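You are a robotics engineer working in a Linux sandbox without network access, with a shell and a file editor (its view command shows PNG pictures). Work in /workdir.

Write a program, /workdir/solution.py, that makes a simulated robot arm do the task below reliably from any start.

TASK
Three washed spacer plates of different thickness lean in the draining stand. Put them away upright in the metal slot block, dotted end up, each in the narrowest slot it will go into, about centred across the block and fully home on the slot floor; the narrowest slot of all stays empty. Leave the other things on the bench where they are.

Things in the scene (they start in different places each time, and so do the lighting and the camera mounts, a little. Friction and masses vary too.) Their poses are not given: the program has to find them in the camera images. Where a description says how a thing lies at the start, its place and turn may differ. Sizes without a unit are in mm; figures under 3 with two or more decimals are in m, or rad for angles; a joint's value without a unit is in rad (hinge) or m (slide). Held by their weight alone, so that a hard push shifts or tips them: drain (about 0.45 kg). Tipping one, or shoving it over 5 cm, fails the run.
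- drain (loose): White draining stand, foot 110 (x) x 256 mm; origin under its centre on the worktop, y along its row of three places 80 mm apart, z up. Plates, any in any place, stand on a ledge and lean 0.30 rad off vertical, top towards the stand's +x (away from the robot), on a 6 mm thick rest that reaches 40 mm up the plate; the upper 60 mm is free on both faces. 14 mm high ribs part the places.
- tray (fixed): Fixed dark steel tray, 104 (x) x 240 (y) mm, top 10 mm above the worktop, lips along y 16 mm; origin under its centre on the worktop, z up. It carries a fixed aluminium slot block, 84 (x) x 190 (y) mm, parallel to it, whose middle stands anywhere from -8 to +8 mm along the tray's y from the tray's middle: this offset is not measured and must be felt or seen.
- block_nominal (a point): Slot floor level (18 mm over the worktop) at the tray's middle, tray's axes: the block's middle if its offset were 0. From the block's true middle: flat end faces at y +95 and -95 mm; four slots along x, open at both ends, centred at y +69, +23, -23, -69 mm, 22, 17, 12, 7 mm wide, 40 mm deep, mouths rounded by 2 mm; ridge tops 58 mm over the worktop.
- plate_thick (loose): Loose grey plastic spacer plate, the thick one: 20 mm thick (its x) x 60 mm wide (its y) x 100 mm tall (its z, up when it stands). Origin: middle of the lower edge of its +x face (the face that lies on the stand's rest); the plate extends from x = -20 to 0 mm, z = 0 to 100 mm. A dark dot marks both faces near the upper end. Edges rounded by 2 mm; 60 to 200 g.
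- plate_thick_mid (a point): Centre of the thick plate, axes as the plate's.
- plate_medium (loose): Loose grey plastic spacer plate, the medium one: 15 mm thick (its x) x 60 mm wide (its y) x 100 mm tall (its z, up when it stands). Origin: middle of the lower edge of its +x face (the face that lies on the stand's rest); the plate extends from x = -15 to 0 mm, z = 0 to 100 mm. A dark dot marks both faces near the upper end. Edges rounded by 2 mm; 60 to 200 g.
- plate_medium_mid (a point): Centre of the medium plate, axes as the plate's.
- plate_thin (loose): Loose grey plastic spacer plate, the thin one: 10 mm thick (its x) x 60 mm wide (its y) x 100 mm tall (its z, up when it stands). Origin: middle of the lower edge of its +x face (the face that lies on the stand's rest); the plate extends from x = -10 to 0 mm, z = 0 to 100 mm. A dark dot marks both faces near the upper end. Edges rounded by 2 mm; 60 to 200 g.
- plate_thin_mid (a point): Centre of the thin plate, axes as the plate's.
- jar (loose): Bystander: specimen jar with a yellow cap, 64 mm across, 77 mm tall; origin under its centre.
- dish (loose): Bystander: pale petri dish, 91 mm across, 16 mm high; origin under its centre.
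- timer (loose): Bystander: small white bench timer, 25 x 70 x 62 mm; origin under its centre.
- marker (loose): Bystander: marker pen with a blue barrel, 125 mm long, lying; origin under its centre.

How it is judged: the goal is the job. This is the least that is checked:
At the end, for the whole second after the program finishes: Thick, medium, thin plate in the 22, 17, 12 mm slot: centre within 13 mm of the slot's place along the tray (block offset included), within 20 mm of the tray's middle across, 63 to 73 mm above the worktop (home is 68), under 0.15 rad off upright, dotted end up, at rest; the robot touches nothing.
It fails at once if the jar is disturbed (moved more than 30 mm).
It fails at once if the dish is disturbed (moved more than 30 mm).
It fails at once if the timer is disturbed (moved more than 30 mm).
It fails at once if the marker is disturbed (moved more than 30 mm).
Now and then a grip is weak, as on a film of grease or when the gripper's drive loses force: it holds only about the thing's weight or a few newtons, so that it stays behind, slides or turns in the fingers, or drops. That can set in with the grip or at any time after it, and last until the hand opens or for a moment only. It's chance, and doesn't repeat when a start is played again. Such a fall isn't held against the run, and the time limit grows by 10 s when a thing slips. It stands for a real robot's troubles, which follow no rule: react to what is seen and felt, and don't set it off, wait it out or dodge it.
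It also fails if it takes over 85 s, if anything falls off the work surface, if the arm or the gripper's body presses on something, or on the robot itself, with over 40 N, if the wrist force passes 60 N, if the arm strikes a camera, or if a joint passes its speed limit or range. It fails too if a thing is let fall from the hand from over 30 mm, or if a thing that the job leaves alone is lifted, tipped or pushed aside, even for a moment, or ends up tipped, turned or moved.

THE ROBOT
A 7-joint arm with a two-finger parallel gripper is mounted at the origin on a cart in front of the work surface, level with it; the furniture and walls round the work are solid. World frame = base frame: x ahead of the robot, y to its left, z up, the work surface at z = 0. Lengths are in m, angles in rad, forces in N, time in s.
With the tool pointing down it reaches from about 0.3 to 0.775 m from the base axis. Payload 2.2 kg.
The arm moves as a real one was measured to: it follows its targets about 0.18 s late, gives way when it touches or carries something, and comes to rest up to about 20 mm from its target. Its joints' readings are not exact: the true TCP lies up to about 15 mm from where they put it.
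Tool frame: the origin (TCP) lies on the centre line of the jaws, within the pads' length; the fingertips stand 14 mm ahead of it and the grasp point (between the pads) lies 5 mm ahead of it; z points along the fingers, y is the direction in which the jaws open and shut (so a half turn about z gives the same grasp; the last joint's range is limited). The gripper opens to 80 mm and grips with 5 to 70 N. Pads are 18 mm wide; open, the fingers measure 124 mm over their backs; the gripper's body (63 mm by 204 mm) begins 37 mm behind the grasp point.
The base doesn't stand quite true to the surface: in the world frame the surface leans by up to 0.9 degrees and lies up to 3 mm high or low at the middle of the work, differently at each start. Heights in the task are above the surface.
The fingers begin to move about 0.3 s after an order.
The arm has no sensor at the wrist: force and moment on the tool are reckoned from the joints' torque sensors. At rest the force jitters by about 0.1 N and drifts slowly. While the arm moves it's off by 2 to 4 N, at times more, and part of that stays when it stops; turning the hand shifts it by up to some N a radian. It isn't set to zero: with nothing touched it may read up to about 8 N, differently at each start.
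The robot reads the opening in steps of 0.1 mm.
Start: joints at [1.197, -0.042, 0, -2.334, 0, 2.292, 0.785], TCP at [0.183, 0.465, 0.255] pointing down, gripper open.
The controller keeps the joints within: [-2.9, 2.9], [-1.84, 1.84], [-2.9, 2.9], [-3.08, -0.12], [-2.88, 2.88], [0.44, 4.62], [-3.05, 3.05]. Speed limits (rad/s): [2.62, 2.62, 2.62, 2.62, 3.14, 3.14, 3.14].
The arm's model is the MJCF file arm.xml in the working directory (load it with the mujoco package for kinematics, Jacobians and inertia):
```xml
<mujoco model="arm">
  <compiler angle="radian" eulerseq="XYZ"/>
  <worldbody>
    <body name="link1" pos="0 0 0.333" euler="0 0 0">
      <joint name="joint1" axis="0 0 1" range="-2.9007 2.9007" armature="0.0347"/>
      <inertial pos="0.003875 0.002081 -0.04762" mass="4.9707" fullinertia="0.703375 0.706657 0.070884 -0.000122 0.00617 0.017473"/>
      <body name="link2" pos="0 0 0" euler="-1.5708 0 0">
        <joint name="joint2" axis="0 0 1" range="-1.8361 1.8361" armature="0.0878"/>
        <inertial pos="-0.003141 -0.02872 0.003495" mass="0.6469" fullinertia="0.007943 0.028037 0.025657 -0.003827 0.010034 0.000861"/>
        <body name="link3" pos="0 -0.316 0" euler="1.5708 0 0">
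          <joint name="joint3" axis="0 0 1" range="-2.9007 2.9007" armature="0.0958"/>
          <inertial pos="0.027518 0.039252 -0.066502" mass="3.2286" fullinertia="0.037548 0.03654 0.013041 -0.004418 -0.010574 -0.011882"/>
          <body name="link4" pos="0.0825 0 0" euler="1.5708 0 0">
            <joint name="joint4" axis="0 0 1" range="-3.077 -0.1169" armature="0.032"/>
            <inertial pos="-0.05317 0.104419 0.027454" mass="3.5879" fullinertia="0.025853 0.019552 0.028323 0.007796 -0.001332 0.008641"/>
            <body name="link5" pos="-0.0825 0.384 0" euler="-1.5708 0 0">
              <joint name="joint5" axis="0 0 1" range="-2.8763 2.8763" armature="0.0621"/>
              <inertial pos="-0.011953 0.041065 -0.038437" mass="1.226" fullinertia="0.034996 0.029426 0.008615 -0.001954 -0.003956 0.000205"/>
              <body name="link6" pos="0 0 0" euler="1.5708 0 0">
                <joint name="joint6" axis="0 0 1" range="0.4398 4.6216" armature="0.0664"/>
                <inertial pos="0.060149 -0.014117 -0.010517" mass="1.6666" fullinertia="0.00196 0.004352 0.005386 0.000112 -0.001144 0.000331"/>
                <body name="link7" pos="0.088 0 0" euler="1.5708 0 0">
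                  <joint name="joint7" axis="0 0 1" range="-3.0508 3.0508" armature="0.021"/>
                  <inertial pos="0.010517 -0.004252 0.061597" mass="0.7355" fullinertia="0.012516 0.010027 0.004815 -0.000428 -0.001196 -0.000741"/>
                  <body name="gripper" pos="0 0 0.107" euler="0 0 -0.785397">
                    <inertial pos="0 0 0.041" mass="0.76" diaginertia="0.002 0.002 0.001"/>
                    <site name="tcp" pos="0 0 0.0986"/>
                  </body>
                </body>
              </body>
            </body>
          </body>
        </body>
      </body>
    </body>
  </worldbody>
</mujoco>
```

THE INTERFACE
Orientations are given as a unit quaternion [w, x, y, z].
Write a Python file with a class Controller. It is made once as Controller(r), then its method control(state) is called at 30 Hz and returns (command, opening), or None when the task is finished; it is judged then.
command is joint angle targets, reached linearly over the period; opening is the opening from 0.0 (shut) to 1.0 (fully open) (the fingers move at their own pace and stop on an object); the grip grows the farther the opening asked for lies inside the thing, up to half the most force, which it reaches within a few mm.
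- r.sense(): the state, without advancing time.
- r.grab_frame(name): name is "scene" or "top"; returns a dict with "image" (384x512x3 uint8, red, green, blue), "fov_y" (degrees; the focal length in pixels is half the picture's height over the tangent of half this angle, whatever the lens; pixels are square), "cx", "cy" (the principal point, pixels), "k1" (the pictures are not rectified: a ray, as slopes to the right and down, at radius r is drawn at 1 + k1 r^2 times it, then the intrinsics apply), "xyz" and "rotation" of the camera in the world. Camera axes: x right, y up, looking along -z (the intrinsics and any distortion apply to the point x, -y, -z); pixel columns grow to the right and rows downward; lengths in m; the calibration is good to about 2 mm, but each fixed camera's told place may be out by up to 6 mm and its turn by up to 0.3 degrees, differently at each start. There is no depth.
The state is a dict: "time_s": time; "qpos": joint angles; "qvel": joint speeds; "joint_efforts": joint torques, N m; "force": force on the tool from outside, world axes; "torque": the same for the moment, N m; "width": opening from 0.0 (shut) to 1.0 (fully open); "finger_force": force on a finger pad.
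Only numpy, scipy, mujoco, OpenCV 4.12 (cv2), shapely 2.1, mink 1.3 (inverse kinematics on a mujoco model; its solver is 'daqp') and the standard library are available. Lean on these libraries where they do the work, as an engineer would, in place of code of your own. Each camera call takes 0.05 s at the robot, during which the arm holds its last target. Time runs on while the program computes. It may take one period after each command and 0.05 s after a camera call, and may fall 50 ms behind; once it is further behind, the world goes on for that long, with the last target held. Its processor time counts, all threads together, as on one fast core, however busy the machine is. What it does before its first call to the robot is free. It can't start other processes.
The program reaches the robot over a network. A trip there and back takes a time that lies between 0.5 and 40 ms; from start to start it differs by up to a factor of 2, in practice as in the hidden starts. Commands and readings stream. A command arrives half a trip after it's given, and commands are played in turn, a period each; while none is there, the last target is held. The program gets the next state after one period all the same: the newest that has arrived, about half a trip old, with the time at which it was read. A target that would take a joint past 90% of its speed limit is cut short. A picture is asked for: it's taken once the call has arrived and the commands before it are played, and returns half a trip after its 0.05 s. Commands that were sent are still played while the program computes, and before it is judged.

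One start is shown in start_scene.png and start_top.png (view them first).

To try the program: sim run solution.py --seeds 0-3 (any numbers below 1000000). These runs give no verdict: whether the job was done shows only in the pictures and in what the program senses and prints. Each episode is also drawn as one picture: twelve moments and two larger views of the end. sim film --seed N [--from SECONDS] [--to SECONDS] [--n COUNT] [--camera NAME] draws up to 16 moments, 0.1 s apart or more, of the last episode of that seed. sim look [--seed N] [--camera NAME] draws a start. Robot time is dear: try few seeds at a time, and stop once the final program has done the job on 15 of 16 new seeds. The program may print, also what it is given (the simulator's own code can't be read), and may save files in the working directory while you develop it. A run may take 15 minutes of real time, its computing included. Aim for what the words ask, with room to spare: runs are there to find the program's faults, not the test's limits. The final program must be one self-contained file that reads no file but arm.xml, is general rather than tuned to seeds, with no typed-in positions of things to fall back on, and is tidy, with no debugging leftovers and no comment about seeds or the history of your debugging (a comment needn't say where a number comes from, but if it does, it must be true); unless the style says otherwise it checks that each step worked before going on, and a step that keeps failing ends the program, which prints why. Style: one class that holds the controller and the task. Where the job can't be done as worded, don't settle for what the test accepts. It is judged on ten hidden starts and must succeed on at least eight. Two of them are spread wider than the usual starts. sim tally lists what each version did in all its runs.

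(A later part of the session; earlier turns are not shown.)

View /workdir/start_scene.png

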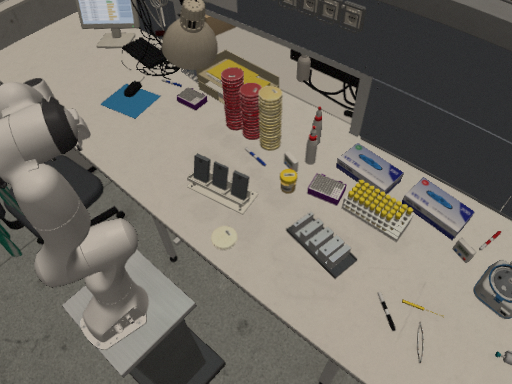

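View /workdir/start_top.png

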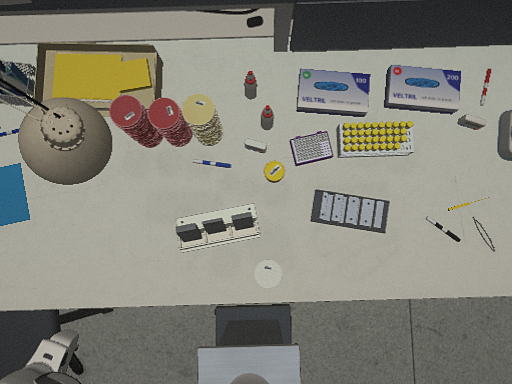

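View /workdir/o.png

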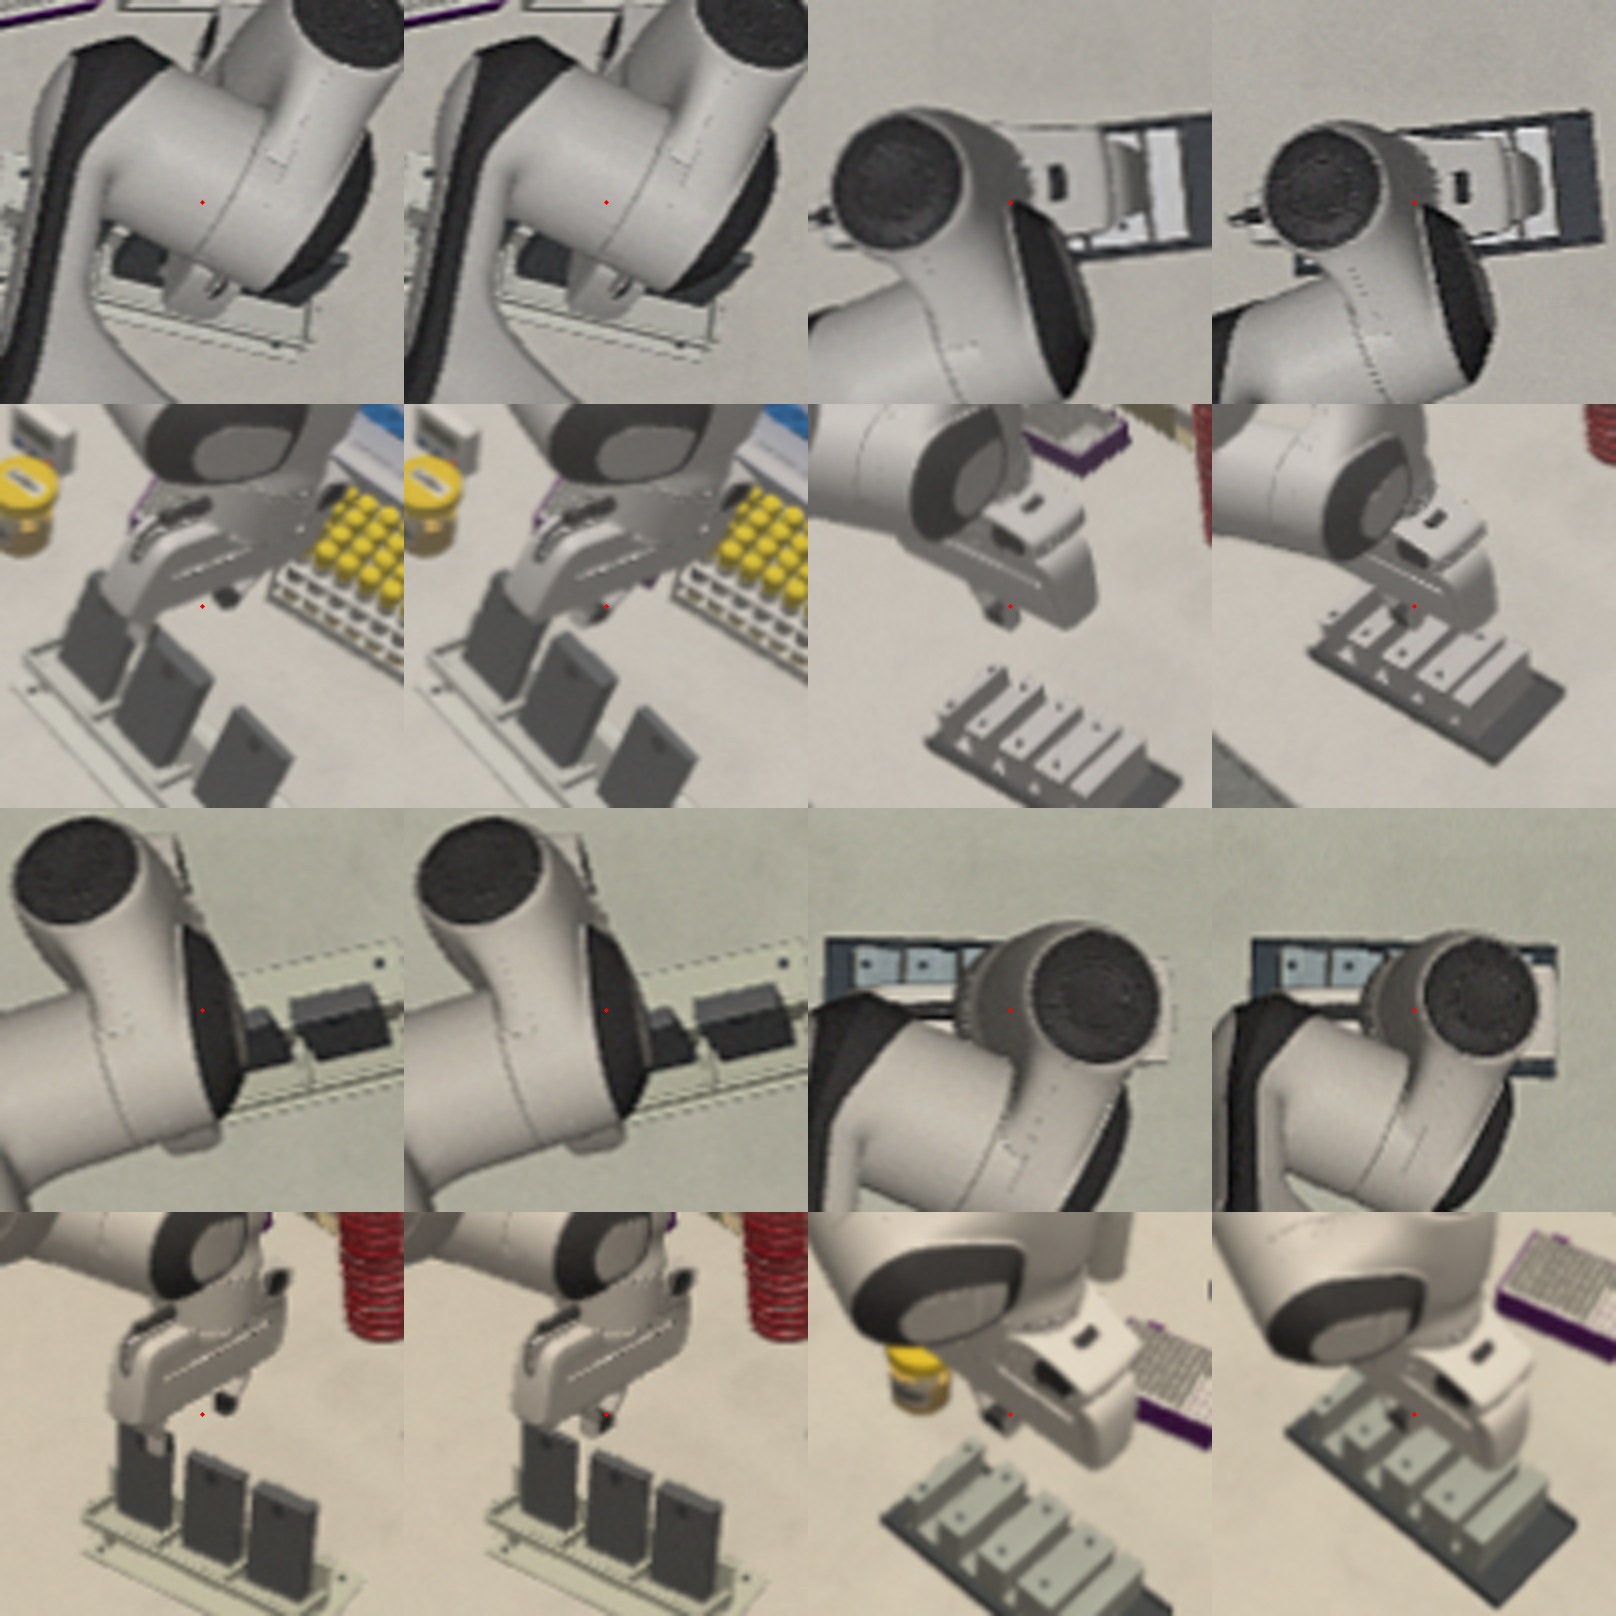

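```bash
cd /workdir; cat > idn.py <<'E'
import pickle,glob,numpy as np,mujoco
np.set_printoptions(precision=2,suppress=True,linewidth=170)
m=mujoco.MjModel.from_xml_path('arm.xml');d=mujoco.MjData(m)
for fn in sorted(glob.glob('data/x_*')):
  log,pics,info=pickle.load(open(fn,'rb'))
  t=np.array([l[0]['time_s'] for l in log]);qt=np.array([l[1] for l in log])
  for dl in (.02,.04,.06,.08,.1):
    A=[];b=[]
    for i,(st,*_) in enumerate(log):
        q,v=st['qpos'],st['qvel'];d.qpos[:]=q;d.qvel[:]=0;mujoco.mj_forward(m,d)
        Jp=np.zeros((3,7));Jr=np.zeros((3,7));mujoco.mj_jacSite(m,d,Jp,Jr,0)
        e=np.array([np.interp(t[i]-dl,t,qt[:,j]) for j in range(7)])-q
        tau=st['joint_efforts']-d.qfrc_bias
        for j in range(7):
            if abs(v[j])<.015: continue
            I=np.eye(7)[j]
            # Kq fixed as scale
            A.append(np.r_[(Jp.T@Jp@e)[j],(Jr.T@Jr@e)[j],-(Jp.T@Jp@v)[j],-(Jr.T@Jr@v)[j],-I*v[j],-I*np.sign(v[j]),I]);b.append(tau[j]-[40,30,50,25,35,25,10][j]*e[j])
    A=np.array(A);b=np.array(b);x=np.linalg.lstsq(A,b,rcond=None)[0]
    print(dl,np.std(A@x-b).round(3),x[:4],x[4:11],x[11:18],x[18:])
  print('rest errors K e')
  for i in (110,220,290,400,520,-1):
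    st=log[i][0];d.qpos[:]=st['qpos'];mujoco.mj_forward(m,d);mujoco.mj_jacSite(m,d,Jp,Jr,0)
    K=np.diag([40,30,50,25,35,25,10])+400*Jp.T@Jp+15*Jr.T@Jr
    print(K@(log[i][1]-st['qpos']),st['joint_efforts']-d.qfrc_bias,np.r_[Jp,Jr].T@np.r_[st['force'],st['torque']])
E
python idn.py
```

```text
0.02 1.102 [10.13 14.9  -5.25  0.61] [  7.59   8.65 101.2    6.98   9.79   6.09   2.84] [-1.2  -0.93 -2.89 -1.72 -0.03  0.51  0.08] [ 1.36 -2.13  1.52  1.09 -0.5  -0.33 -0.7 ]
0.04 1.048 [48.42 19.97  1.48  1.45] [  6.78   8.24 110.96   6.68   9.13   5.5    2.62] [-1.23 -0.9  -2.85 -1.72  0.04  0.55  0.16] [ 1.36 -1.94  1.44  0.99 -0.48 -0.37 -0.67]
0.06 1.002 [96.08 24.21  8.36  1.95] [  5.93   7.8  124.59   6.4    8.36   4.81   2.4 ] [-1.23 -0.87 -2.92 -1.7   0.1   0.58  0.22] [ 1.39 -1.74  1.35  0.88 -0.46 -0.43 -0.65]
0.08 0.968 [153.56  26.48  14.94   1.96] [  5.     7.33 142.37   6.14   7.5    4.05   2.18] [-1.19 -0.82 -3.1  -1.66  0.13  0.6   0.24] [ 1.44 -1.53  1.25  0.78 -0.44 -0.48 -0.63]
0.1 0.946 [223.56  25.72  21.02   1.42] [  3.99   6.82 165.19   5.94   6.56   3.19   1.97] [-1.1  -0.77 -3.46 -1.58  0.14  0.58  0.21] [ 1.54 -1.32  1.14  0.67 -0.44 -0.54 -0.61]
rest errors K e
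[-1.   -1.15 -0.19  2.46 -1.22 -0.47 -0.48] [-2.04 -2.61 -0.98  3.57 -1.48 -0.37 -0.61] [ 0.92  1.15  1.07 -0.74  0.65  0.23  0.12]
[-0.84 -2.56 -1.14  1.74 -0.86  0.73  0.53] [ 2.9  -3.01  2.77 -0.17 -0.21 -0.74  0.15] [-3.53 -0.16 -3.67  2.07 -1.07  1.81  0.36]
[-0.23 -2.24 -0.6   2.28 -0.72  0.86  0.45] [ 3.39 -1.58  3.68 -0.39 -0.59 -0.61  0.11] [-3.86 -0.89 -4.54  2.48 -0.46  1.63  0.35]
[ 1.69 -1.92  1.58  1.31 -0.73  0.61 -0.16] [ 3.81 -1.95  4.52 -0.86 -0.6  -0.53 -0.45] [-3.62 -0.38 -4.27  2.   -0.46  1.4   0.33]
[ 0.07  0.8   0.27  0.98 -0.51  0.82  0.24] [ 2.98  3.57  3.75 -2.4  -0.56 -0.29 -0.07] [-3.05 -5.22 -3.7   1.4  -0.22 -0.74  0.33]
[ 0.08 -2.17  0.28  1.04 -0.51 -0.57  0.24] [ 3.17 -2.75  3.86 -0.61 -0.47 -1.59 -0.09] [-3.19 -0.08 -3.78  2.05 -0.31  1.49  0.33]
0.02 0.564 [207.19   5.15  31.22   1.66] [  6.72   6.13 -53.67   9.74   5.63   4.42   1.49] [-0.82 -0.4  -1.12 -0.61 -0.08 -0.31 -0.08] [ 2.47 -1.61  1.12  1.15  0.18  0.27 -0.09]
0.04 0.55 [256.45   7.46  37.09   2.04] [  5.61   5.71 -51.49   9.39   4.89   3.9    1.27] [-0.78 -0.35 -1.14 -0.52 -0.04 -0.29 -0.04] [ 2.5  -1.42  1.14  1.03  0.17  0.22 -0.08]
0.06 0.542 [316.04  10.38  42.93   2.45] [  4.4    5.31 -48.99   9.     4.17   3.3    1.04] [-0.72 -0.29 -1.18 -0.42  0.01 -0.26  0.01] [ 2.55 -1.21  1.18  0.88  0.16  0.17 -0.07]
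0.08 0.542 [387.18  13.74  48.34   2.81] [  3.07   4.93 -46.12   8.57   3.48   2.62   0.79] [-0.65 -0.23 -1.22 -0.3   0.07 -0.22  0.06] [ 2.6  -0.96  1.22  0.71  0.15  0.11 -0.05]
0.1 0.556 [474.26  17.31  53.43   3.08] [  1.55   4.59 -42.73   8.12   2.84   1.84   0.55] [-0.56 -0.16 -1.27 -0.15  0.12 -0.17  0.12] [ 2.67 -0.66  1.27  0.49  0.12  0.04 -0.03]
rest errors K e
[-1.12 -0.91 -0.41  2.14 -1.15 -0.55 -0.48] [-1.13 -1.79 -0.24  2.21 -1.08 -0.87 -0.71] [-0.02  0.32 -0.1   0.81 -0.05  0.99  0.25]
[-1.16 -0.85 -0.13  2.79 -0.91  0.97  0.54] [ 2.01 -0.55  3.04  3.52 -0.96  0.99  0.2 ] [-2.58  0.6  -2.66 -1.62 -0.3  -0.8   0.3 ]
[-0.5  -2.38  0.49  2.1  -0.75  0.8   0.47] [ 2.7  -3.1   3.75  4.17 -1.05  1.27  0.13] [-2.91  1.64 -3.14 -2.86 -0.02 -1.24  0.33]
[ 1.62 -1.01  1.74  0.9  -0.73  0.2  -0.21] [ 3.43 -2.06  3.82  3.31 -1.04  0.82 -0.48] [-2.82  1.8  -3.04 -2.85 -0.02 -1.24  0.32]
[-0.09  4.9   0.31 -1.26 -0.6   0.85  0.14] [ 3.28  5.66  3.73  0.29 -0.97  1.45 -0.19] [-2.8  -5.49 -3.1  -2.13  0.08 -3.21  0.41]
[-0.05 -1.98  0.35  0.53 -0.59 -0.67  0.14] [ 3.51 -3.37  3.97  2.98 -0.97  0.11 -0.23] [-3.25  1.76 -3.5  -2.57  0.02 -1.11  0.37]
```

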